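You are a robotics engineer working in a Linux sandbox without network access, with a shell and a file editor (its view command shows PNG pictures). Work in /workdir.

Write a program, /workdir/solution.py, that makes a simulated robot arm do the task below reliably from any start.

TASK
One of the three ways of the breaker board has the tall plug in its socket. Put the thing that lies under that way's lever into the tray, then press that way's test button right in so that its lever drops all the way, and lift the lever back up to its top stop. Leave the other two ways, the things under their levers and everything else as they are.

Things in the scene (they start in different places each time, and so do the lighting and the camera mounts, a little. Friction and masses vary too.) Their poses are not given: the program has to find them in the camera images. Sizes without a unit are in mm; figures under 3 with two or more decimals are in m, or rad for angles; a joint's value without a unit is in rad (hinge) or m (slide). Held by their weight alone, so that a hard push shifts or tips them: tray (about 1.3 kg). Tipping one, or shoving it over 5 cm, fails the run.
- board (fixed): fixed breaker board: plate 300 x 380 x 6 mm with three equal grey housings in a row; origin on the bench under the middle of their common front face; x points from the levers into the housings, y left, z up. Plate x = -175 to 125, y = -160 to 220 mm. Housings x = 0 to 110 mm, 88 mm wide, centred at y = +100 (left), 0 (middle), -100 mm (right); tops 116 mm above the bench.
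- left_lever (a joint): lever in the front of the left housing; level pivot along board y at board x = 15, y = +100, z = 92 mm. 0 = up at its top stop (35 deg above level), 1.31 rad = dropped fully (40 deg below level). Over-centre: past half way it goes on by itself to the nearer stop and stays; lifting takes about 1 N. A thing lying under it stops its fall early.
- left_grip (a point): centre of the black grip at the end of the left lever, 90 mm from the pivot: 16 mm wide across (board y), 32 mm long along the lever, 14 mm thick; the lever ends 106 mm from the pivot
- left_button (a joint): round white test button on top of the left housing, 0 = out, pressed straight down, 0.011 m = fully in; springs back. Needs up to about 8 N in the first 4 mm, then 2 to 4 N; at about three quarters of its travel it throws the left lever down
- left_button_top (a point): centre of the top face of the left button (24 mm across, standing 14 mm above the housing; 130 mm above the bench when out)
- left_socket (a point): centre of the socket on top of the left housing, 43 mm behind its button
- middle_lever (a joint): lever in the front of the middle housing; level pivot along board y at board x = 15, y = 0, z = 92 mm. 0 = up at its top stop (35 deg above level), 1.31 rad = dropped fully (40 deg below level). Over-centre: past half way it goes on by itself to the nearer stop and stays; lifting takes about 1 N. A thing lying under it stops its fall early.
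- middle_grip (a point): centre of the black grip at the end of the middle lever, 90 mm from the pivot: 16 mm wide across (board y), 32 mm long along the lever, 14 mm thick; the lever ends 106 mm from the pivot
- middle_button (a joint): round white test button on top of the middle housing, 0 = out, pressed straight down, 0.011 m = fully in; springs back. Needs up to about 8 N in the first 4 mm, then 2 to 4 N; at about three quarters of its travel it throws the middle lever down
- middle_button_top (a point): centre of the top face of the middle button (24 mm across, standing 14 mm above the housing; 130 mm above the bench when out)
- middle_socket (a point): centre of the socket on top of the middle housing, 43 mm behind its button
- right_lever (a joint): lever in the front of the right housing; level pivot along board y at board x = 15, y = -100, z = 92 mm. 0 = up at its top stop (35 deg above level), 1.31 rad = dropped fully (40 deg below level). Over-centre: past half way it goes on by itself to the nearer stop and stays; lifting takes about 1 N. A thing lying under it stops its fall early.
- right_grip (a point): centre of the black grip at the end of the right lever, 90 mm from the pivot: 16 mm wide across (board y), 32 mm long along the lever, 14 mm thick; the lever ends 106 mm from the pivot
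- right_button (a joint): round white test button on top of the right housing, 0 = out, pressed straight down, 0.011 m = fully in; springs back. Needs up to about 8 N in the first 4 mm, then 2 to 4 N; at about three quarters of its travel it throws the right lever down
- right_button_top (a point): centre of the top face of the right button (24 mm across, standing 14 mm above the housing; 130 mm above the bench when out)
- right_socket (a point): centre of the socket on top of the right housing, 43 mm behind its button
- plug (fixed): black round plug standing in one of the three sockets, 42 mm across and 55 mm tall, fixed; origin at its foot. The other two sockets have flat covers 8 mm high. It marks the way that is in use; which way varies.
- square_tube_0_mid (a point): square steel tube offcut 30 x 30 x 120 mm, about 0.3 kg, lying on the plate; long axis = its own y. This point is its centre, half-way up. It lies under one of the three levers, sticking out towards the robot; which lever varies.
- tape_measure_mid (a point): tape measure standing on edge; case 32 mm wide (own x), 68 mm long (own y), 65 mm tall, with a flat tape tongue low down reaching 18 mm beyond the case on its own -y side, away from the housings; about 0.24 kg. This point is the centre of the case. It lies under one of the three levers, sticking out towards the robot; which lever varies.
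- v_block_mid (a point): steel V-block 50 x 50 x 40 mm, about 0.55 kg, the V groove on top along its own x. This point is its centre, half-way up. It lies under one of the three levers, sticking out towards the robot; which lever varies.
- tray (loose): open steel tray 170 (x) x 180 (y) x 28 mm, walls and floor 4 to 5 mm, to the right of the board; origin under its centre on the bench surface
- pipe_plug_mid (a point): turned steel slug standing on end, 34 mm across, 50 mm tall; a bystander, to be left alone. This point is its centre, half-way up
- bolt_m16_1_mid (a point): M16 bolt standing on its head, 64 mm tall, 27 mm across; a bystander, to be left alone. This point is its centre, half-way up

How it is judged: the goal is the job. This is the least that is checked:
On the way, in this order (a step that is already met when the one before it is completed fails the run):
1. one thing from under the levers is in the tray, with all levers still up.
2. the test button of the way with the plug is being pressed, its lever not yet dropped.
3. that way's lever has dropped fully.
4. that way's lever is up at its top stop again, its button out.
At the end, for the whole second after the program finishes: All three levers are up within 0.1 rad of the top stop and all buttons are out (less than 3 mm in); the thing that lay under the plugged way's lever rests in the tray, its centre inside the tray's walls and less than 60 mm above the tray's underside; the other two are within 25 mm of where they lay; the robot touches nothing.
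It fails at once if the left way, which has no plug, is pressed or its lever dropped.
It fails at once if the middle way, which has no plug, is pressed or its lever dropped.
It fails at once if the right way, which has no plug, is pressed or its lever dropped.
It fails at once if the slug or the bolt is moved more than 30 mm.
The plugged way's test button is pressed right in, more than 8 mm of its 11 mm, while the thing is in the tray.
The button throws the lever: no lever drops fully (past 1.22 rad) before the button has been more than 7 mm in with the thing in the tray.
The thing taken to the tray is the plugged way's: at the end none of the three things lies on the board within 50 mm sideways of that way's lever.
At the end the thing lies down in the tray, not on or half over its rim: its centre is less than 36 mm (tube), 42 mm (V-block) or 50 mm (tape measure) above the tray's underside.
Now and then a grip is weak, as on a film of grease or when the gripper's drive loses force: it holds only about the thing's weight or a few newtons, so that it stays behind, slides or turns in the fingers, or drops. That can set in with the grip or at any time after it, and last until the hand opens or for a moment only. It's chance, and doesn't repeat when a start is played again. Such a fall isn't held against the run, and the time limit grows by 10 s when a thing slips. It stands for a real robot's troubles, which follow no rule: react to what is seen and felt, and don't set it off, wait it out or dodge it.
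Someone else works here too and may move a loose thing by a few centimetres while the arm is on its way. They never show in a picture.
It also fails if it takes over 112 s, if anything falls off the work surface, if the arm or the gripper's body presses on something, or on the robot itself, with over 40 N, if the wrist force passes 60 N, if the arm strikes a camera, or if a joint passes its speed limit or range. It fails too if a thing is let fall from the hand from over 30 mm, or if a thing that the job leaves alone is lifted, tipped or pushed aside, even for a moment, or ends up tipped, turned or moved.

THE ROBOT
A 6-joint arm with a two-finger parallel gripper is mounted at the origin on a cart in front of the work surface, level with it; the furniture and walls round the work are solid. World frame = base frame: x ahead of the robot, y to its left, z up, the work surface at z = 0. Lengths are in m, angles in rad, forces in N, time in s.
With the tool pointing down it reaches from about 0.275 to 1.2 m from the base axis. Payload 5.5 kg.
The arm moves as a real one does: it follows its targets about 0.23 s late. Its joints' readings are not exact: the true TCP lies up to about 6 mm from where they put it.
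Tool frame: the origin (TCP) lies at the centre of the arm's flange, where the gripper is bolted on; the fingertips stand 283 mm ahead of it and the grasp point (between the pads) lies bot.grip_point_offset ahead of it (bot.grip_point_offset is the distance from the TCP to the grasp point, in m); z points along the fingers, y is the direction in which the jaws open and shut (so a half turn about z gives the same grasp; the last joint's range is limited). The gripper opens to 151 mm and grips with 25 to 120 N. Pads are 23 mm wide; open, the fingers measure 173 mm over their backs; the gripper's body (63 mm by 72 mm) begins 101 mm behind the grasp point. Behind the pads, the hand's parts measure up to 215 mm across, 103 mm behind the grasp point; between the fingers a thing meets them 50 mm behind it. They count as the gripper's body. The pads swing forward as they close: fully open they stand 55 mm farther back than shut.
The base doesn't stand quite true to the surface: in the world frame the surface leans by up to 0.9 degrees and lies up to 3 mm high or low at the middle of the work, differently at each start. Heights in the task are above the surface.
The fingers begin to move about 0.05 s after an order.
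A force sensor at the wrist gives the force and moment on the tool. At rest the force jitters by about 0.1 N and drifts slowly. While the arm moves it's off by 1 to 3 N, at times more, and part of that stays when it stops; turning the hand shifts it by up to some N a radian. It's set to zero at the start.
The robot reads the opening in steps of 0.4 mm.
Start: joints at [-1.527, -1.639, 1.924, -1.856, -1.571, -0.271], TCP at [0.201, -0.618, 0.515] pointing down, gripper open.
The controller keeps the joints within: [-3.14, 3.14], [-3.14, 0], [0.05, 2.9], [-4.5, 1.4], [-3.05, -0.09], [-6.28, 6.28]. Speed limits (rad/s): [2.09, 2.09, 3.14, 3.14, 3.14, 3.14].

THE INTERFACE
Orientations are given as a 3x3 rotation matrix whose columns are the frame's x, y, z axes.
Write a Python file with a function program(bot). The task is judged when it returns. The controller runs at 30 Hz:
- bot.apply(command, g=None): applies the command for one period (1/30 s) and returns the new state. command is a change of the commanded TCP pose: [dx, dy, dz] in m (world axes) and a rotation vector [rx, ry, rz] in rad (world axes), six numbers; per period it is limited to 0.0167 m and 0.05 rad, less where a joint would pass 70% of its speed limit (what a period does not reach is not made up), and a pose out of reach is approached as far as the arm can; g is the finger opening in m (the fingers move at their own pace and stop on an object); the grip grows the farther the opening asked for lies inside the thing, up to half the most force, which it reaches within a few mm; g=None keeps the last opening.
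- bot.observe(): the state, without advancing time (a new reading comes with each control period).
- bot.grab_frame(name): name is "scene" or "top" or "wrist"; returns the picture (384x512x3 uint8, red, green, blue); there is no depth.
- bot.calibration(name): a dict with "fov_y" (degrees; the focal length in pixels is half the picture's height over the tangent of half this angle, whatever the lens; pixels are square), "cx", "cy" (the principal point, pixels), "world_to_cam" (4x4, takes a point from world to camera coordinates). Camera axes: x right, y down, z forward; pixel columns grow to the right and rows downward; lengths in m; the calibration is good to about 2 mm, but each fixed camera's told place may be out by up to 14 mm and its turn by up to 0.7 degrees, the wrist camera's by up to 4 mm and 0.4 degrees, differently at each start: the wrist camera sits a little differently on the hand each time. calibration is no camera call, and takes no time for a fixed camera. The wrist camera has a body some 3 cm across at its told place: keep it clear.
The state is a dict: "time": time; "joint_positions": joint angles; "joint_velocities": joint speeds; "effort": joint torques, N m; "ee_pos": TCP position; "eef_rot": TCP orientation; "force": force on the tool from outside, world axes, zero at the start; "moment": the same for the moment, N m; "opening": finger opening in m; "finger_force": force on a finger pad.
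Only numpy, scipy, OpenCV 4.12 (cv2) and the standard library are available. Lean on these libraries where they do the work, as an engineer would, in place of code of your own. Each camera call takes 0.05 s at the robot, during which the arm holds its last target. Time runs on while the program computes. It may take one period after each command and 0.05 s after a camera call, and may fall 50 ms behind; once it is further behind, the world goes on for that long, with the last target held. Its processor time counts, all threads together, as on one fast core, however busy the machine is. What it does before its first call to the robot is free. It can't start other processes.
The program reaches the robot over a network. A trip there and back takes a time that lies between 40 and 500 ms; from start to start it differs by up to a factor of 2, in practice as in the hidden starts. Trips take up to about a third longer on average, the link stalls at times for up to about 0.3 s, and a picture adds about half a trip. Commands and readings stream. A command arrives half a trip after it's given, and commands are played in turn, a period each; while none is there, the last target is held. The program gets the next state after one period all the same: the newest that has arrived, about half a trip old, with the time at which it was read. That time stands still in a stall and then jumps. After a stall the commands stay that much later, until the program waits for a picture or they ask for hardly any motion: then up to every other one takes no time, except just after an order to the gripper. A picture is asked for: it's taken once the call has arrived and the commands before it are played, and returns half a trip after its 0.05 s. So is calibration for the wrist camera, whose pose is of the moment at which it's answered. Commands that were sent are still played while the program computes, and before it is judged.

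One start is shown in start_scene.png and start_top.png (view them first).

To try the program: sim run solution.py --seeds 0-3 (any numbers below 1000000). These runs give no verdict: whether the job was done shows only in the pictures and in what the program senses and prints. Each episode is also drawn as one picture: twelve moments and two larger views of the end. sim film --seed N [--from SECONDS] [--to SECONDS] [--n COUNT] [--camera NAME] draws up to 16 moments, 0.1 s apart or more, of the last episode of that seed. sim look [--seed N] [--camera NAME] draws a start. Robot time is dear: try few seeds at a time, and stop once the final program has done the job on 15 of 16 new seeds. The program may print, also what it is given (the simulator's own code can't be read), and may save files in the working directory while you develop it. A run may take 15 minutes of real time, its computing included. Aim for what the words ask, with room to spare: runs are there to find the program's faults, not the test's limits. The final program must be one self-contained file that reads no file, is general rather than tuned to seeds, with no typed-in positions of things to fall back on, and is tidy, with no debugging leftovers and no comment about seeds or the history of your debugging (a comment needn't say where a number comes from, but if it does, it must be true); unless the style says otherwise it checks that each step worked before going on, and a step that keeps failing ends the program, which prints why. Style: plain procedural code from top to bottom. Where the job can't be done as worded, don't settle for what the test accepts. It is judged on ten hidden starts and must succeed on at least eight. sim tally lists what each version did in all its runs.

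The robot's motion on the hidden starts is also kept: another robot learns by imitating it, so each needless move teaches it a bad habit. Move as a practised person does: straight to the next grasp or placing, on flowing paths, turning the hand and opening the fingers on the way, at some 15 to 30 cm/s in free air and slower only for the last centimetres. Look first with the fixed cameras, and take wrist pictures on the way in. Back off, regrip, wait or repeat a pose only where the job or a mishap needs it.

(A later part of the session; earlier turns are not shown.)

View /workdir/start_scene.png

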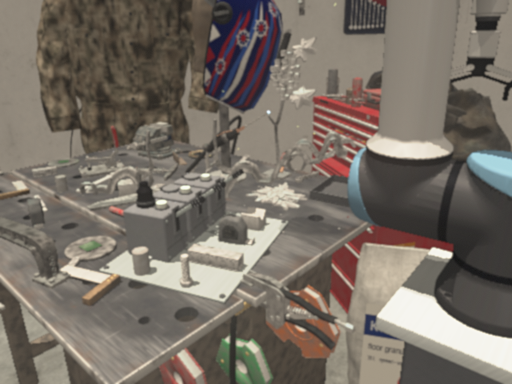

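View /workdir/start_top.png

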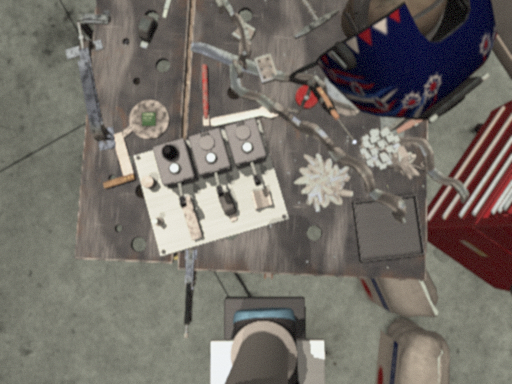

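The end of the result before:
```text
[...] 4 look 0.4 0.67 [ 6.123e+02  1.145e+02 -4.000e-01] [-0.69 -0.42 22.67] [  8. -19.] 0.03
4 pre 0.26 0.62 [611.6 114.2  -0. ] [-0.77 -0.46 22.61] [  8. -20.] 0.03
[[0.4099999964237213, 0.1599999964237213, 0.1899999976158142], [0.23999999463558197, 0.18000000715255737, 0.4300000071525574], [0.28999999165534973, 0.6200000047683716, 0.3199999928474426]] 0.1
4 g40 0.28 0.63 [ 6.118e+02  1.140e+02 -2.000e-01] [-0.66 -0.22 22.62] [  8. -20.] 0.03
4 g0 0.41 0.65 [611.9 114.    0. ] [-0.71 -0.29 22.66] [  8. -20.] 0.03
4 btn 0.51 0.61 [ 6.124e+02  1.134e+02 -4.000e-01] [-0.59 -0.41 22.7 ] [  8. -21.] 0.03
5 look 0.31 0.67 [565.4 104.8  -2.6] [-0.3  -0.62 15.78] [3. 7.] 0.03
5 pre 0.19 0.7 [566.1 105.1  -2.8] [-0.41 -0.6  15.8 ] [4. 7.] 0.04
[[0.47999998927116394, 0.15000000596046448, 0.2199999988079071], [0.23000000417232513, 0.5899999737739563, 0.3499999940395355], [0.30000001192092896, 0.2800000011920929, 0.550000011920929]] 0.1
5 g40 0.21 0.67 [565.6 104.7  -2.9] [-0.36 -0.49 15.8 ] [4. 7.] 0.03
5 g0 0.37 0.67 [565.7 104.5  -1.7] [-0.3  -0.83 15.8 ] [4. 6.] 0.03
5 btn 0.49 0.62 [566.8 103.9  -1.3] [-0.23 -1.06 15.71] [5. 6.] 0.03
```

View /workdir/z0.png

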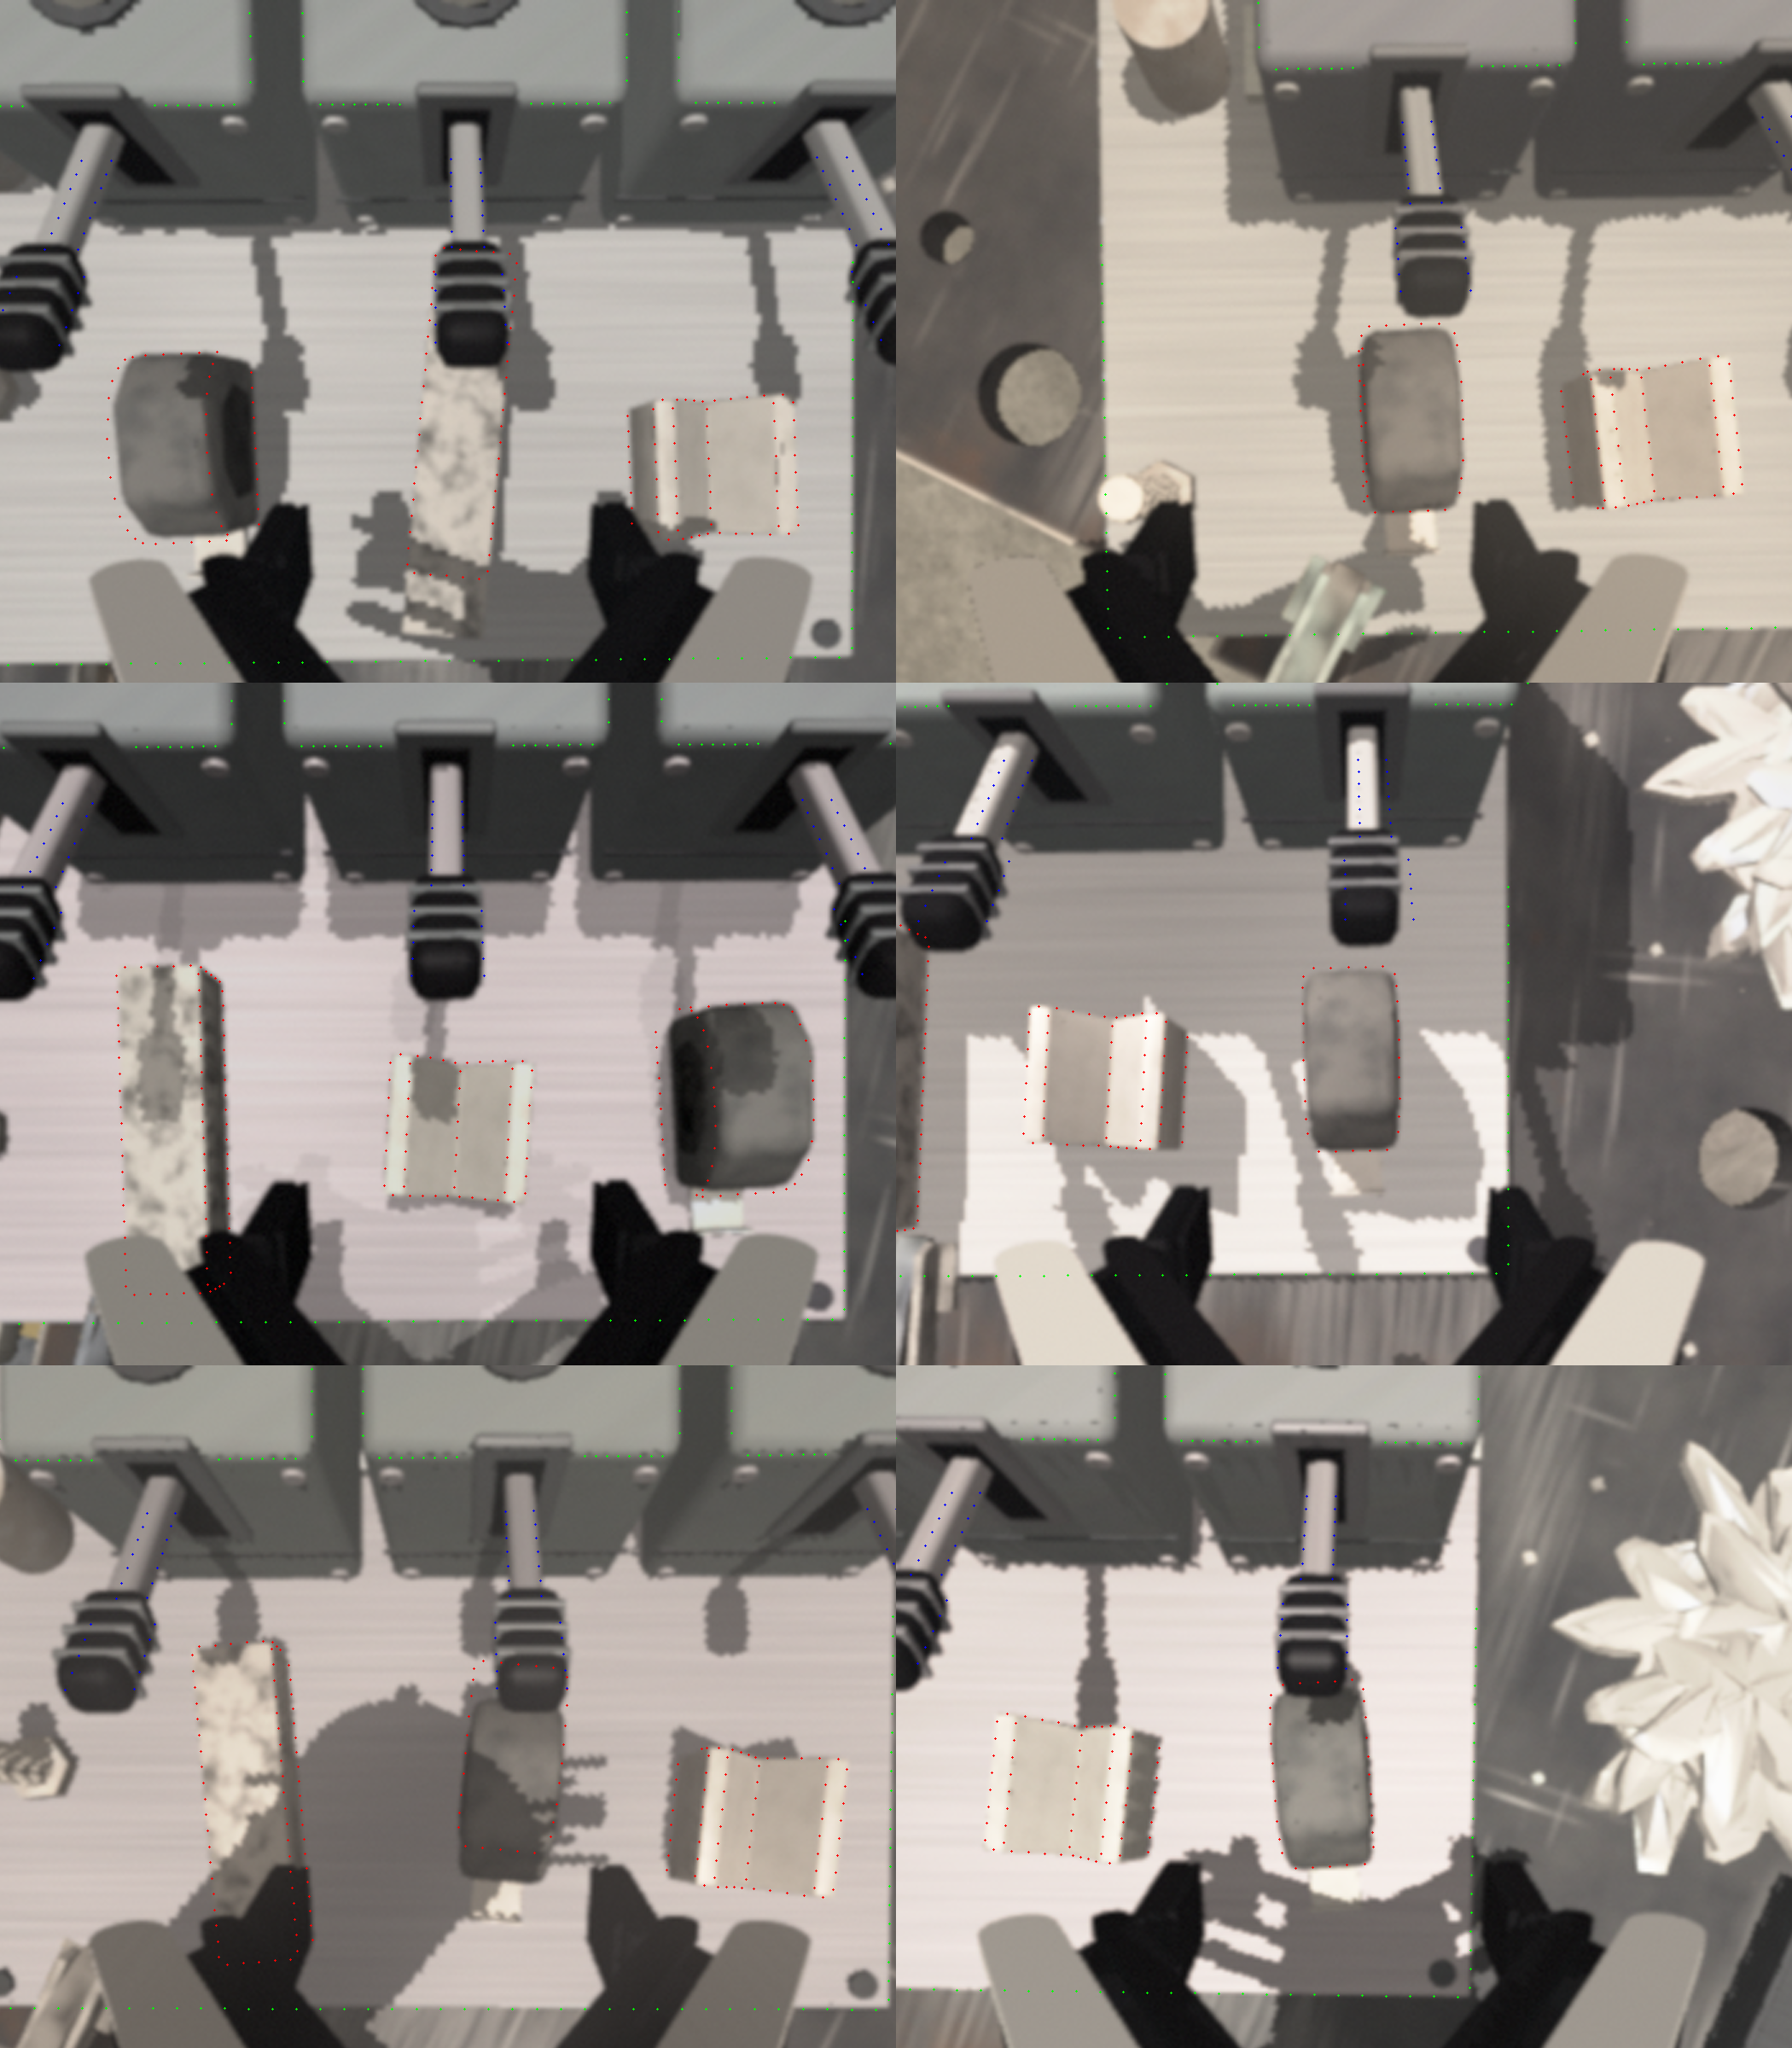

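```bash
cd /workdir; cat > mot.py <<'E'

DT = 1 / 30
def hand(yaw, tilt):
    c, s = np.cos(tilt), np.sin(tilt)
    return frame(yaw=yaw)[:3, :3] @ np.array([[c, 0, s], [0, -1, 0], [s, 0, -c]])
LOG=[]
def step(arm, pos, rot, grip=None):
    reach = arm["bot"].grip_point_offset
    shift = pos - arm["pos"] - reach * (rot - arm["rot"])[:, 2]
    turn = Rotation.from_matrix(rot @ arm["rot"].T).as_rotvec()
    arm["state"] = arm["bot"].apply(np.r_[shift, turn], grip)
    arm["pos"], arm["rot"] = pos, rot
    LOG.append((arm.get('tag'),pos,rot,grip,arm['state']))
def hold(arm,t,grip=None):
    for _ in range(round(t/DT)): step(arm,arm['pos'],arm['rot'],grip)
def glide(arm, legs, grip=None, until=None, blend=0.45):
    start = arm["rot"]
    knots, times = [np.r_[arm["pos"], 0, 0, 0]], [0.0]
    for pos, rot, speed in legs:
        knots.append(np.r_[pos, Rotation.from_matrix(rot @ start.T).as_rotvec()])
        change = knots[-1] - knots[-2]
        times.append(times[-1] + max(np.linalg.norm(change[:3]) / speed, np.linalg.norm(change[3:]) / 0.8, DT))
    window = np.hanning(round(blend / DT) + 2)[1:-1]
    ticks = np.arange(2 - len(window), times[-1] / DT + len(window)) * DT
    path = [np.convolve(np.interp(ticks, times, k), window / window.sum(), "valid") for k in np.transpose(knots)]
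    for p in np.transpose(path):
        step(arm, p[:3], Rotation.from_rotvec(p[3:]).as_matrix() @ start, grip)
        if until and until(arm["state"]):
            return False
    return True
E
(cat vis.py mot.py; sed '/^if __name__/,$d' v0.py; cat <<'E'
import glob
def program(bot):
    s=bot.observe();off=bot.grip_point_offset
    arm=dict(bot=bot,pos=s['ee_pos']+off*s['eef_rot'][:,2],rot=s['eef_rot'],state=s);pics=[]
    def pic(name):
        hold(arm,.3);im=bot.grab_frame('wrist');s=bot.observe();c=bot.calibration('wrist')
        pics.append(dict(name=name,im=im,s=s,c=c));return make_view(im,c,c['world_to_cam'])
    top=bot.grab_frame('top');c=bot.calibration('top');_,x,y,yaw=find_board(top,c);B=pose(x,y,0,yaw)
    g=top.mean(2);dk=[]
    for w in (.1,0,-.1):
        u=K_of(c)@(c['world_to_cam']@B@[.08,w,.15,1])[:3];u=(u[:2]/u[2]).astype(int);dk.append(g[u[1]-2:u[1]+3,u[0]-2:u[0]+3].mean())
    w=(.1,0,-.1)[np.argmin(dk)];t=np.radians(18);R=hand(yaw,t)
    arm['tag']='in';glide(arm,[(at(B,[-.165,w,.14]),R,.28)],.085);v=pic('look')
    s,B=search(v,BOARD,B,0.036,0.04,0.004,0.02,2);M=np.vstack([BOARD]+[lever_model(y,UP) for y in WAY_Y]);B=refine(v,M,B,np.array([.01,.01,.004,.008,.008,.03]))
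    k=max(SIZE,key=lambda m:search(v,SHAPE[m],B@frame(-.095,w,PLATE_Z+SIZE[m][2]/2),.012,.25)[0]);T=search(v,SHAPE[k],B@frame(-.095,w,PLATE_Z+SIZE[k][2]/2),.012,.25)[1];print(k)
    gp=T[:3,3]+[0,0,max(.025-SIZE[k][2]/2,.002)];Rg=hand(yaw_of(T),t)
    arm['tag']='down';glide(arm,[(gp-.04*Rg[:,2],Rg,.15),(gp,Rg,.07)])
    arm['tag']='close';hold(arm,.2);hold(arm,1.2,SIZE[k][1]-.012);pic('held')
    arm['tag']='carry';R0=hand(0,t)
    glide(arm,[(gp+[0,0,.04],Rg,.12),(at(B,[-.145,w,.12]),Rg,.2),(np.array([.38,-.33,.11]),R0,.25)]);v=pic('tray')
    s,Tr=search(v,TRAY,frame(.39,-.33),.06,.3);Tr=refine(v,TRAY,Tr,np.array([.01,.01,.004,.008,.008,.03]));print(s,Tr[:3,3])
    h=(np.linalg.inv(B)@[*gp,1])[2]-.001;Rt=hand(yaw_of(Tr),t)
    arm['tag']='lower';glide(arm,[(at(Tr,[0,0,h+.008]),Rt,.12)]);hold(arm,.4);f0=arm['state']['force']
    arm['tag']='touch';glide(arm,[(at(Tr,[0,0,h-.008]),Rt,.005)],until=lambda s:s['force'][2]-f0[2]>8);hold(arm,.6)
    arm['tag']='open';hold(arm,.8,SIZE[k][1]+.03)
    arm['tag']='up';glide(arm,[(arm['pos']-.09*Rt[:,2],Rt,.2)]);pic('placed');top2=bot.grab_frame('top')
    R=B[:3,:3]@hand(0,t)
    arm['tag']='tobtn';glide(arm,[(at(B,[-.1,-.16,.2]),R,.28),(at(B,[.02,w,.19]),R,.25),(at(B,[.031,w,.155]),R,.1)],0.0);pic('btn');f0=arm['state']['force']
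    arm['tag']='press';glide(arm,[(at(B,[.031,w,.128]),R,.008)],until=lambda s:s['force'][2]-f0[2]>12);hold(arm,.6)
    arm['tag']='rise';glide(arm,[(at(B,[.031,w,.17]),R,.1),(at(B,[-.03,w,.2]),R,.2),(at(B,[-.11,w,.19]),R,.2)],.04);v=pic('dropped')
    B=refine(v,BOARD,B,np.array([.004,.004,.003,.005,.005,.01]))
    L=lambda a:at(B,on_lever(w,a,.09)+[-.002,0,.004])
    arm['tag']='tolever';glide(arm,[(L(DOWN)-.04*R[:,2],R,.15),(L(DOWN),R,.06)]);pic('atlever')
    arm['tag']='pinch'
    for g in np.arange(.024,.0139,-.001): hold(arm,.3,g)
    f0=arm['state']['force']
    arm['tag']='lift';glide(arm,[(L(a),R,.03) for a in np.radians(np.arange(-35,26,5))],until=lambda s:np.linalg.norm(s['force']-f0)>20);hold(arm,.4)
    arm['tag']='let';hold(arm,.8,.04);glide(arm,[(arm['pos']-.07*R[:,2]+B[:3,0]*-.03,R,.15)]);pic('end')
    pickle.dump(dict(top=top,top_c=c,B=B,w=w,pics=pics,log=LOG,top2=top2),open('d/f%03d.pkl'%len(glob.glob('d/f*.pkl')),'wb'))
E
) > ex.py; sim run ex.py --seeds 0; cat > m2.py <<'E'
import pickle,cv2,numpy as np,sys
d=pickle.load(open('d/f%03d.pkl'%int(sys.argv[1]),'rb'))
L=[p['im'] for p in d['pics']]+[d['top2']]
cv2.imwrite('z0.png',np.vstack([np.hstack(L[i*3:i*3+3]) for i in range(3)])[...,::-1])
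np.set_printoptions(suppress=True,linewidth=150)
for i,(tag,p,R,g,s) in enumerate(d['log']):
    if tag in sys.argv[2:] and i%3==0: print(tag,round(s['time'],2),(p*1000).round(1),((s['ee_pos']+.2652*s['eef_rot'][:,2]-p)*1000).round(1),s['force'].round(1),g and round(g*1000),round(s['opening']*1000,1),round(s['finger_force'],1))
E
python3 m2.py 0 close touch open press pinch lift let
```

View /workdir/z0.png

```text
seed 0: ran (41.83 s, 0.54 s of it while the program computed)
  peaks (forces smoothed over 0.04 s; joint_speed as a share of its limit): {'wrist_N': 31.06, 'joint_speed': 0.43}
  printed:
    tube
    0.40233263 [ 4.53576998e-01 -3.29103931e-01  3.78836471e-04]
seed 0 drawn, picture: /workdir/pics/film_23_0.png
1 run
close 6.28 [501.8 108.8  34.5] [-2.7  0.1  8.4] [-6.  -2.7 -1.8] None 85.0 0.0
close 6.38 [501.8 108.8  34.5] [-1.4  0.   4.1] [-5.7 -2.8 -1.8] None 85.0 0.0
close 6.48 [501.8 108.8  34.5] [-0.7  0.   1.9] [-6.  -2.7 -1.7] 18 85.0 0.0
close 6.58 [501.8 108.8  34.5] [-0.3 -0.   0.9] [-5.8 -2.7 -1.5] 18 85.0 0.0
close 6.68 [501.8 108.8  34.5] [-0.1 -0.   0.4] [-5.5 -2.7 -1.8] 18 78.6 0.0
close 6.79 [501.8 108.8  34.5] [-0.  -0.   0.2] [-5.7 -2.6 -1.7] 18 61.4 0.0
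close 6.89 [501.8 108.8  34.5] [-0.   0.   0.1] [-5.8 -2.8 -1.4] 18 45.5 0.0
close 6.97 [501.8 108.8  34.5] [ 0.  -0.1  0.1] [-5.2 -8.6  0.9] 18 31.9 0.8
close 7.09 [501.8 108.8  34.5] [ 0.6 -0.1  0.6] [-6.6 -2.2  4.5] 18 27.5 60.8
close 7.17 [501.8 108.8  34.5] [ 0.6 -0.1  0.6] [-6.8 -2.2  4.6] 18 27.5 60.8
close 7.28 [501.8 108.8  34.5] [ 0.6 -0.   0.6] [-6.7 -2.2  5.1] 18 27.5 60.9
close 7.38 [501.8 108.8  34.5] [ 0.6 -0.1  0.6] [-6.7 -2.5  5.1] 18 27.5 60.9
close 7.48 [501.8 108.8  34.5] [ 0.6 -0.1  0.6] [-6.8 -2.2  5. ] 18 27.5 60.9
close 7.59 [501.8 108.8  34.5] [ 0.6 -0.1  0.6] [-6.8 -2.3  5.1] 18 27.5 60.9
close 7.68 [501.8 108.8  34.5] [ 0.6 -0.   0.6] [-6.9 -2.4  5.1] None 27.5 60.9
close 7.77 [501.8 108.8  34.5] [ 0.6 -0.1  0.6] [-6.8 -2.4  5.1] None 27.5 60.9
close 7.88 [501.8 108.8  34.5] [ 0.6 -0.1  0.6] [-6.8 -2.2  4.8] None 27.5 60.9
touch 13.81 [ 453.6 -329.1   38.4] [-0.6  0.3  0.2] [-6.4 -3.4 -4.6] None 27.5 60.6
touch 13.9 [ 453.6 -329.1   38.3] [-0.4  0.3  0. ] [-6.3 -3.3 -4.5] None 27.5 60.6
touch 14.0 [ 453.6 -329.1   38. ] [-0.2  0.2  0.2] [-6.2 -3.2 -4.5] None 27.5 60.6
touch 14.09 [ 453.6 -329.1   37.6] [-0.2  0.3  0.5] [-6.3 -3.3 -4.6] None 27.5 60.6
touch 14.21 [ 453.6 -329.1   37.1] [-0.1  0.3  1. ] [-6.3 -3.3 -4.3] None 27.5 60.6
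touch 14.3 [ 453.6 -329.1   36.6] [-0.1  0.2  1.3] [-6.2 -3.2 -4.5] None 27.5 60.6
touch 14.4 [ 453.6 -329.1   36.1] [-0.1  0.2  1.5] [-6.1 -3.4 -4.6] None 27.5 60.6
touch 14.5 [ 453.6 -329.1   35.6] [-0.1  0.2  1.6] [-6.3 -3.2 -4.4] None 27.5 60.6
touch 14.6 [ 453.6 -329.1   35.1] [-0.2  0.3  1.6] [-6.2 -3.2 -4.4] None 27.5 60.6
touch 14.7 [ 453.6 -329.1   34.6] [-0.1  0.3  1.7] [-6.2 -3.5 -4.5] None 27.5 60.6
touch 14.8 [ 453.6 -329.1   34.1] [-0.1  0.2  1.7] [-6.3 -3.5 -4.6] None 27.5 60.6
touch 14.9 [ 453.6 -329.1   33.6] [-0.1  0.3  1.7] [-6.4 -3.5 -4.6] None 27.5 60.6
touch 15.0 [ 453.6 -329.1   33.1] [-0.1  0.2  1.7] [-6.3 -3.4 -4.7] None 27.5 60.6
touch 15.1 [ 453.6 -329.1   32.6] [-0.1  0.3  1.7] [-6.1 -3.1 -4.4] None 27.5 60.6
touch 15.18 [ 453.6 -329.1   32.1] [-0.2  0.2  1.8] [-6.4 -3.3 -4.5] None 27.5 60.6
touch 15.3 [ 453.6 -329.1   31.6] [-0.1  0.3  1.7] [-6.2 -3.5 -4.6] None 27.5 60.6
touch 15.41 [ 453.6 -329.1   31.1] [-0.1  0.3  1.7] [-6.2 -3.6 -4.3] None 27.5 60.6
touch 15.5 [ 453.6 -329.1   30.6] [-0.2  0.2  1.7] [-6.1 -3.6 -4.6] None 27.5 60.6
touch 15.6 [ 453.6 -329.1   30.1] [-0.1  0.3  1.7] [-6.2 -3.8 -4.4] None 27.5 60.6
touch 15.69 [ 453.6 -329.1   29.6] [-0.1  0.2  1.8] [-6.2 -3.5 -4.8] None 27.5 60.6
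touch 15.8 [ 453.6 -329.1   29.1] [-0.1  0.2  1.7] [-6.2 -3.2 -4.6] None 27.5 60.6
touch 15.9 [ 453.6 -329.1   28.6] [-0.1  0.3  1.7] [-6.1 -3.3 -4.6] None 27.5 60.6
touch 16.0 [ 453.6 -329.1   28.1] [-0.2  0.2  1.7] [-6.1 -3.2 -4.4] None 27.5 60.6
touch 16.09 [ 453.6 -329.1   27.6] [-0.2  0.2  1.7] [-6.1 -3.2 -4.4] None 27.5 60.6
touch 16.2 [ 453.6 -329.1   27.1] [-0.1  0.2  1.8] [-6.5 -2.6 -0.7] None 27.5 61.1
touch 16.3 [ 453.6 -329.1   26.8] [ 0.2 -0.2  2. ] [-7.5 -1.7  6.8] None 27.5 62.0
touch 16.4 [ 453.6 -329.1   26.8] [ 0.4 -0.6  1.9] [-9.1 -0.6 13.9] None 27.5 62.8
touch 16.49 [ 453.6 -329.1   26.8] [ 0.7 -0.9  1.9] [-9.6  0.4 20.3] None 27.5 63.6
touch 16.6 [ 453.6 -329.1   26.8] [ 0.9 -1.2  1.8] [-10.4   1.2  25.4] None 27.5 64.2
touch 16.7 [ 453.6 -329.1   26.8] [ 1.  -1.4  1.8] [-10.7   1.7  27.2] None 27.5 64.5
touch 16.81 [ 453.6 -329.1   26.8] [ 1.1 -1.5  1.8] [-11.1   2.   28. ] None 27.5 64.6
open 16.9 [ 453.6 -329.1   26.8] [ 1.1 -1.5  1.7] [-10.8   2.   28.5] 60 27.5 64.6
open 17.0 [ 453.6 -329.1   26.8] [ 1.1 -1.6  1.8] [-10.9   1.8  28.7] 60 27.5 64.7
open 17.1 [ 453.6 -329.1   26.8] [ 1.  -1.5  1.7] [-4.2 -4.3  3.2] 60 29.1 25.7
open 17.21 [ 453.6 -329.1   26.8] [ 0.1 -0.1  0.2] [-6.2 -3.3 -1.8] 60 45.9 0.0
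open 17.31 [ 453.6 -329.1   26.8] [0. 0. 0.] [-6.4 -3.5 -1.6] 60 59.5 0.0
open 17.38 [ 453.6 -329.1   26.8] [ 0. -0.  0.] [-6.  -3.5 -1.6] 60 59.9 0.0
open 17.5 [ 453.6 -329.1   26.8] [0. 0. 0.] [-6.3 -3.5 -1.6] 60 59.9 0.0
open 17.61 [ 453.6 -329.1   26.8] [0. 0. 0.] [-6.4 -3.2 -1.5] 60 59.9 0.0
press 23.1 [630.7 110.4 158.6] [0.  0.  0.1] [-6.  -2.9 -1.4] None 0.0 0.0
press 23.2 [630.7 110.4 158.5] [ 0.  -0.1  0.1] [-6.1 -3.  -1.3] None 0.0 0.0
press 23.31 [630.7 110.4 158.2] [-0.  -0.   0.3] [-6.  -2.8 -1.4] None 0.0 0.0
press 23.41 [630.7 110.4 157.6] [ 0. -0.  1.] [-6.2 -3.  -1.3] None 0.0 0.0
press 23.5 [630.7 110.4 156.8] [ 0.  -0.   1.7] [-5.9 -3.  -1.4] None 0.0 0.0
press 23.58 [630.8 110.4 156. ] [ 0.  -0.   2.4] [-5.8 -2.9 -1.6] None -0.0 0.0
press 23.69 [630.8 110.5 155.2] [ 0.  -0.   2.8] [-6.4 -3.3 -1.3] None 0.0 0.0
press 23.81 [630.8 110.5 154.4] [ 0.  -0.   2.9] [-6.  -3.  -1.4] None 0.0 0.0
press 23.9 [630.8 110.5 153.6] [ 0. -0.  3.] [-6.  -2.9 -1.4] None -0.0 0.0
press 24.0 [630.8 110.5 152.8] [ 0.  -0.   3.1] [-6.6 -3.1 -0.6] None 0.0 0.5
press 24.06 [630.8 110.5 152. ] [ 0.1 -0.   3.5] [-6.6 -3.  -0.7] None 0.0 0.5
press 24.06 [630.8 110.5 151.2] [ 0.1 -0.   4.3] [-6.6 -3.  -0.7] None 0.0 0.5
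press 24.3 [630.8 110.5 150.4] [ 0.3 -0.1  3.7] [-11.3  -3.3   7.2] None 0.0 4.3
press 24.4 [630.8 110.5 149.6] [ 0.3 -0.1  4.1] [-12.7  -3.3   8.7] None 0.0 5.1
press 24.49 [630.8 110.5 148.8] [ 0.3 -0.1  4.7] [-13.5  -3.3   9.9] None 0.0 5.6
press 24.61 [630.8 110.5 148.6] [ 0.3 -0.1  4.4] [-10.8  -2.9   6.5] None 0.0 3.8
press 24.7 [630.8 110.5 148.6] [ 0.3 -0.   3.8] [-11.2  -3.    6. ] None 0.0 3.6
press 24.81 [630.8 110.5 148.6] [ 0.2 -0.   2.9] [-9.4 -3.   3.2] None 0.0 2.3
press 24.89 [630.8 110.5 148.6] [ 0.2 -0.   2.2] [-8.2 -2.9  2.1] None 0.0 1.8
press 25.0 [630.8 110.5 148.6] [0.2 0.  1.3] [-8.2 -3.   1.9] None 0.0 1.7
press 25.1 [630.8 110.5 148.6] [ 0.1 -0.   0.7] [-7.5 -3.1  0.9] None 0.0 1.2
pinch 30.44 [543.4 105.5  42.4] [ 0. -0.  0.] [-6.  -3.  -1.1] 24 39.9 0.0
pinch 30.53 [543.4 105.5  42.4] [ 0. -0.  0.] [-6.  -3.  -1.1] 24 39.9 0.0
pinch 30.63 [543.4 105.5  42.4] [ 0. -0.  0.] [-6.  -3.2 -1.4] 24 25.5 0.0
pinch 30.73 [543.4 105.5  42.4] [ 0. -0.  0.] [-5.9 -3.1 -1.3] 23 23.9 0.0
pinch 30.83 [543.4 105.5  42.4] [0. 0. 0.] [-5.9 -2.9 -1.4] 23 23.9 0.0
pinch 30.94 [543.4 105.5  42.4] [0. 0. 0.] [-6.1 -3.2 -1.3] 23 23.1 0.0
pinch 31.04 [543.4 105.5  42.4] [ 0. -0.  0.] [-5.9 -3.1 -1.4] 22 23.1 0.0
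pinch 31.13 [543.4 105.5  42.4] [ 0. -0.  0.] [-6.1 -3.  -1.3] 22 23.1 0.0
pinch 31.23 [543.4 105.5  42.4] [ 0. -0.  0.] [-5.7 -2.7 -1.3] 22 21.9 0.0
pinch 31.34 [543.4 105.5  42.4] [ 0. -0.  0.] [-6.1 -3.  -1.2] 21 21.9 0.0
pinch 31.43 [543.4 105.5  42.4] [ 0. -0.  0.] [-5.9 -3.1 -1.4] 21 21.9 0.0
pinch 31.53 [543.4 105.5  42.4] [ 0. -0.  0.] [-5.8 -3.  -1.3] 21 21.1 0.0
pinch 31.63 [543.4 105.5  42.4] [ 0. -0.  0.] [-5.9 -3.1 -1.4] 20 21.1 0.0
pinch 31.73 [543.4 105.5  42.4] [-0. -0.  0.] [-5.7 -2.9 -1.1] 20 21.1 0.0
pinch 31.82 [543.4 105.5  42.4] [ 0. -0.  0.] [-5.8 -3.  -1.1] 20 19.9 0.0
pinch 31.82 [543.4 105.5  42.4] [ 0. -0.  0.] [-5.8 -3.  -1.1] 19 19.9 0.0
pinch 32.04 [543.4 105.5  42.4] [0. 0. 0.] [-5.8 -2.9 -1.5] 19 19.9 0.0
pinch 32.13 [543.4 105.5  42.4] [-0.  0. -0.] [-6.  -2.9 -1.3] 19 19.9 0.0
pinch 32.23 [543.4 105.5  42.4] [ 0. -0.  0.] [-5.9 -2.9 -1.3] 18 19.2 0.0
pinch 32.33 [543.4 105.5  42.4] [ 0. -0.  0.] [-6.  -2.9 -1.2] 18 19.2 0.0
pinch 32.43 [543.4 105.5  42.4] [ 0. -0.  0.] [-5.9 -3.  -1.4] 18 19.2 0.0
pinch 32.53 [543.4 105.5  42.4] [-0. -0. -0.] [-5.8 -3.  -1.4] 17 18.0 0.0
pinch 32.62 [543.4 105.5  42.4] [-0. -0. -0.] [-5.9 -3.1 -1.3] 17 18.0 0.0
pinch 32.73 [543.4 105.5  42.4] [ 0. -0.  0.] [-6.  -3.1 -1.3] 17 18.0 0.0
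pinch 32.83 [543.4 105.5  42.4] [ 0. -0.  0.] [-6.  -3.  -1.3] 16 17.2 0.0
pinch 32.93 [543.4 105.5  42.4] [ 0. -0.  0.] [-5.9 -3.1 -1. ] 16 17.2 0.0
pinch 33.03 [543.4 105.5  42.4] [ 0. -0.  0.] [-6.  -3.1 -1.2] 16 17.2 0.0
pinch 33.13 [543.4 105.5  42.4] [0.  0.1 0. ] [-6.9  0.1  0.4] 15 16.0 1.4
pinch 33.23 [543.4 105.5  42.4] [0.  0.1 0. ] [-6.8 -0.8  0.5] 15 16.0 1.3
pinch 33.33 [543.4 105.5  42.4] [0.  0.2 0.1] [-7.  -0.7  0.1] 15 16.0 1.3
pinch 33.43 [543.4 105.5  42.4] [0.  0.2 0.1] [-10.5  -0.6   5.2] 14 15.6 12.7
pinch 33.53 [543.4 105.5  42.4] [0.  0.2 0.1] [-10.   -0.6   4.2] 14 15.6 12.8
pinch 33.62 [543.4 105.5  42.4] [0.  0.2 0.1] [-10.   -0.6   3.9] 14 15.6 12.8
lift 33.73 [543.3 105.5  42.5] [0.1 0.2 0.1] [-13.9  -0.5   9.3] None 14.8 24.8
lift 33.83 [542.8 105.5  43.1] [ 0.6  0.2 -0.5] [-13.1  -0.6   8.1] None 14.8 25.1
lift 33.94 [541.7 105.5  44.6] [ 1.7  0.3 -2. ] [-13.3  -0.5   7.8] None 14.8 25.1
lift 34.02 [540.  105.4  46.8] [ 3.3  0.4 -4.2] [-13.3  -0.5   7.9] None 14.8 25.1
lift 34.13 [538.3 105.3  49.2] [ 5.1  0.4 -6.6] [-11.9  -0.7   6.4] None 14.8 25.0
lift 34.23 [536.6 105.2  51.7] [ 6.6  0.4 -9. ] [-4.4 -0.7 -2.1] None 14.8 24.1
lift 34.33 [535.  105.2  54.3] [  7.6   0.5 -10.9] [-2.6 -0.7 -4.2] None 14.8 23.9
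lift 34.43 [533.6 105.1  56.9] [  8.1   0.5 -12.2] [-2.  -0.7 -4.7] None 14.8 23.7
lift 34.53 [532.1 105.   59.5] [  8.2   0.5 -13. ] [-2.5 -0.7 -4.5] None 14.8 23.7
lift 34.62 [530.8 105.   62.2] [  8.1   0.5 -13.7] [-2.4 -0.6 -4.5] None 14.8 23.6
lift 34.73 [529.6 104.9  65. ] [  7.6   0.5 -13.9] [-2.  -0.7 -4.4] None 14.8 23.5
lift 34.84 [528.5 104.9  67.7] [  7.1   0.5 -13.9] [-2.  -0.3 -4.6] None 14.8 23.5
lift 34.93 [527.4 104.8  70.5] [  6.7   0.5 -14.4] [-1.8 -0.2 -4.8] None 14.8 23.4
lift 35.02 [526.5 104.8  73.4] [  6.4   0.5 -14.8] [-1.7 -0.2 -4.8] None 14.8 23.4
lift 35.13 [525.6 104.7  76.3] [  5.8   0.5 -14.8] [-1.2 -0.5 -4.6] None 14.8 23.3
lift 35.23 [524.9 104.7  79.2] [  5.3   0.5 -15. ] [-1.5 -0.2 -4.2] None 14.8 23.3
lift 35.33 [524.2 104.6  82.1] [  4.9   0.5 -15.4] [-1.7 -0.3 -4.3] None 14.8 23.2
lift 35.42 [523.7 104.6  85. ] [  4.4   0.4 -15.5] [-1.5 -0.6 -4.6] None 14.8 23.2
lift 35.52 [523.2 104.5  88. ] [  3.9   0.4 -15.6] [-1.4 -0.3 -4.2] None 14.8 23.2
lift 35.64 [522.8 104.5  91. ] [  3.2   0.4 -15.3] [-1.3 -0.1 -4.6] None 14.8 23.1
lift 35.73 [522.6 104.5  94. ] [  2.8   0.4 -15.9] [-1.4  0.1 -4.6] None 14.8 23.1
lift 35.83 [522.4 104.5  97. ] [  2.2   0.4 -15.7] [-2.   0.3 -4.8] None 14.8 23.1
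lift 35.94 [522.3 104.4  99.9] [  1.6   0.4 -15.6] [-2.  -0.2 -4.7] None 14.8 23.1
lift 36.03 [522.4 104.4 102.9] [  1.1   0.3 -15.9] [-2.1 -0.1 -4.6] None 14.8 23.1
lift 36.13 [522.5 104.4 105.9] [  0.5   0.3 -16. ] [-2.5 -0.3 -4.9] None 14.8 23.1
lift 36.23 [522.8 104.4 108.9] [ -0.1   0.3 -16. ] [-2.7 -0.2 -5.5] None 14.8 23.1
lift 36.33 [523.1 104.4 111.9] [ -0.6   0.3 -16.3] [-2.8 -0.5 -5.3] None 14.8 23.1
lift 36.44 [523.5 104.4 114.9] [ -1.2   0.3 -15.8] [-3.4 -0.4 -5.4] None 14.8 23.1
lift 36.53 [524.1 104.4 117.8] [ -1.8   0.2 -16.1] [-2.9 -0.6 -5.3] None 14.8 23.2
lift 36.63 [524.7 104.4 120.8] [ -2.4   0.2 -16.1] [-4.2 -0.5 -5.3] None 14.8 23.2
lift 36.73 [525.4 104.4 123.7] [ -2.9   0.3 -16. ] [-4.8 -0.3 -5.5] None 14.8 23.2
lift 36.84 [526.2 104.4 126.5] [ -3.5   0.3 -15.8] [-5.4 -0.6 -5.2] None 14.8 23.3
lift 36.94 [527.2 104.4 129.4] [ -4.1   0.2 -15.8] [-5.9 -0.3 -5.1] None 14.8 23.4
lift 37.03 [528.2 104.4 132.2] [ -4.7   0.2 -15.9] [-6.8 -0.9 -5.4] None 14.8 23.4
lift 37.13 [529.2 104.4 134.9] [ -5.3   0.2 -15.8] [-8.1 -1.  -4.9] None 14.8 23.5
lift 37.23 [530.1 104.5 137. ] [ -5.5   0.1 -15. ] [-9.3 -1.2 -4.3] None 14.8 23.7
lift 37.34 [530.5 104.5 138.1] [ -5.2   0.1 -13.1] [-10.5  -1.4  -3.7] None 14.8 23.8
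lift 37.42 [530.6 104.5 138.3] [ -4.6   0.1 -11. ] [-11.6  -1.8  -3.5] None 14.8 24.0
lift 37.53 [530.6 104.5 138.3] [-3.7  0.2 -8. ] [-13.5  -2.1  -2.9] None 14.8 24.2
lift 37.63 [530.6 104.5 138.3] [-2.8  0.2 -5.6] [-14.5  -2.3  -2.2] None 14.8 24.3
lift 37.73 [530.6 104.5 138.3] [-2.   0.1 -3.5] [-15.   -2.1  -1.5] None 14.8 24.4
lift 37.83 [530.6 104.5 138.3] [-1.5  0.2 -2.2] [-14.8  -2.   -1.5] None 14.8 24.5
let 37.93 [530.6 104.5 138.3] [-1.2  0.2 -1.5] [-14.   -2.2  -2. ] 40 14.8 24.4
let 38.03 [530.6 104.5 138.3] [-1.   0.2 -1.2] [-13.6  -1.8  -2.2] 40 14.8 24.4
let 38.13 [530.6 104.5 138.3] [-1.   0.2 -1.1] [-8.2 -1.4 -4.1] 40 15.2 14.9
let 38.23 [530.6 104.5 138.3] [-0.1 -0.  -0.1] [-6.2 -3.2 -1. ] 40 29.1 0.0
let 38.33 [530.6 104.5 138.3] [ 0.1 -0.   0.1] [-5.6 -3.1 -1.8] 40 39.9 0.0
let 38.44 [530.6 104.5 138.3] [ 0. -0.  0.] [-5.8 -3.1 -1.5] 40 39.9 0.0
let 38.53 [530.6 104.5 138.3] [ 0. -0.  0.] [-5.9 -3.  -1.4] 40 39.9 0.0
let 38.64 [530.6 104.5 138.3] [ 0. -0.  0.] [-5.8 -3.1 -1.6] 40 39.9 0.0
let 38.74 [530.6 104.5 138.3] [0.1 0.  0. ] [-6.1 -3.1 -1.5] None 39.9 0.0
let 38.83 [529.9 104.4 139.3] [ 0.8  0.  -1. ] [-5.8 -3.2 -1.4] None 39.9 0.0
let 38.94 [526.4 104.3 143.7] [ 4.2  0.2 -5.4] [-5.6 -2.9 -1.8] None 39.9 0.0
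let 39.03 [519.6 104.  152.5] [ 11.    0.5 -14.2] [-5.7 -3.2 -1.7] None 39.9 0.0
let 39.13 [510.7 103.6 164. ] [ 19.4   0.8 -25. ] [-5.7 -2.7 -1.9] None 39.9 0.0
let 39.24 [501.5 103.2 175.8] [ 26.3   1.2 -34.1] [-5.9 -2.8 -2.2] None 39.9 0.0
let 39.33 [492.5 102.8 187.5] [ 31.4   1.4 -40.6] [-5.9 -2.3 -1.8] None 39.9 0.0
let 39.43 [484.8 102.5 197.3] [ 32.6   1.3 -41.9] [-6.  -3.1 -1.6] None 39.9 0.0
let 39.53 [480.4 102.3 203. ] [ 29.3   1.1 -37.3] [-5.9 -2.9 -1.9] None 39.9 0.0
let 39.62 [479.1 102.2 204.7] [ 23.7   0.8 -29.8] [-5.  -2.5 -0.9] None 39.9 0.0
let 39.73 [479.  102.2 204.8] [ 15.1   0.4 -18.5] [-5.8 -3.2 -0.9] None 39.9 0.0
let 39.84 [479.  102.2 204.8] [ 7.7  0.2 -9. ] [-6.6 -2.9 -1. ] None 39.9 0.0
let 39.92 [479.  102.2 204.8] [ 4.6  0.1 -5.2] [-6. -3. -1.] None 39.9 0.0
```

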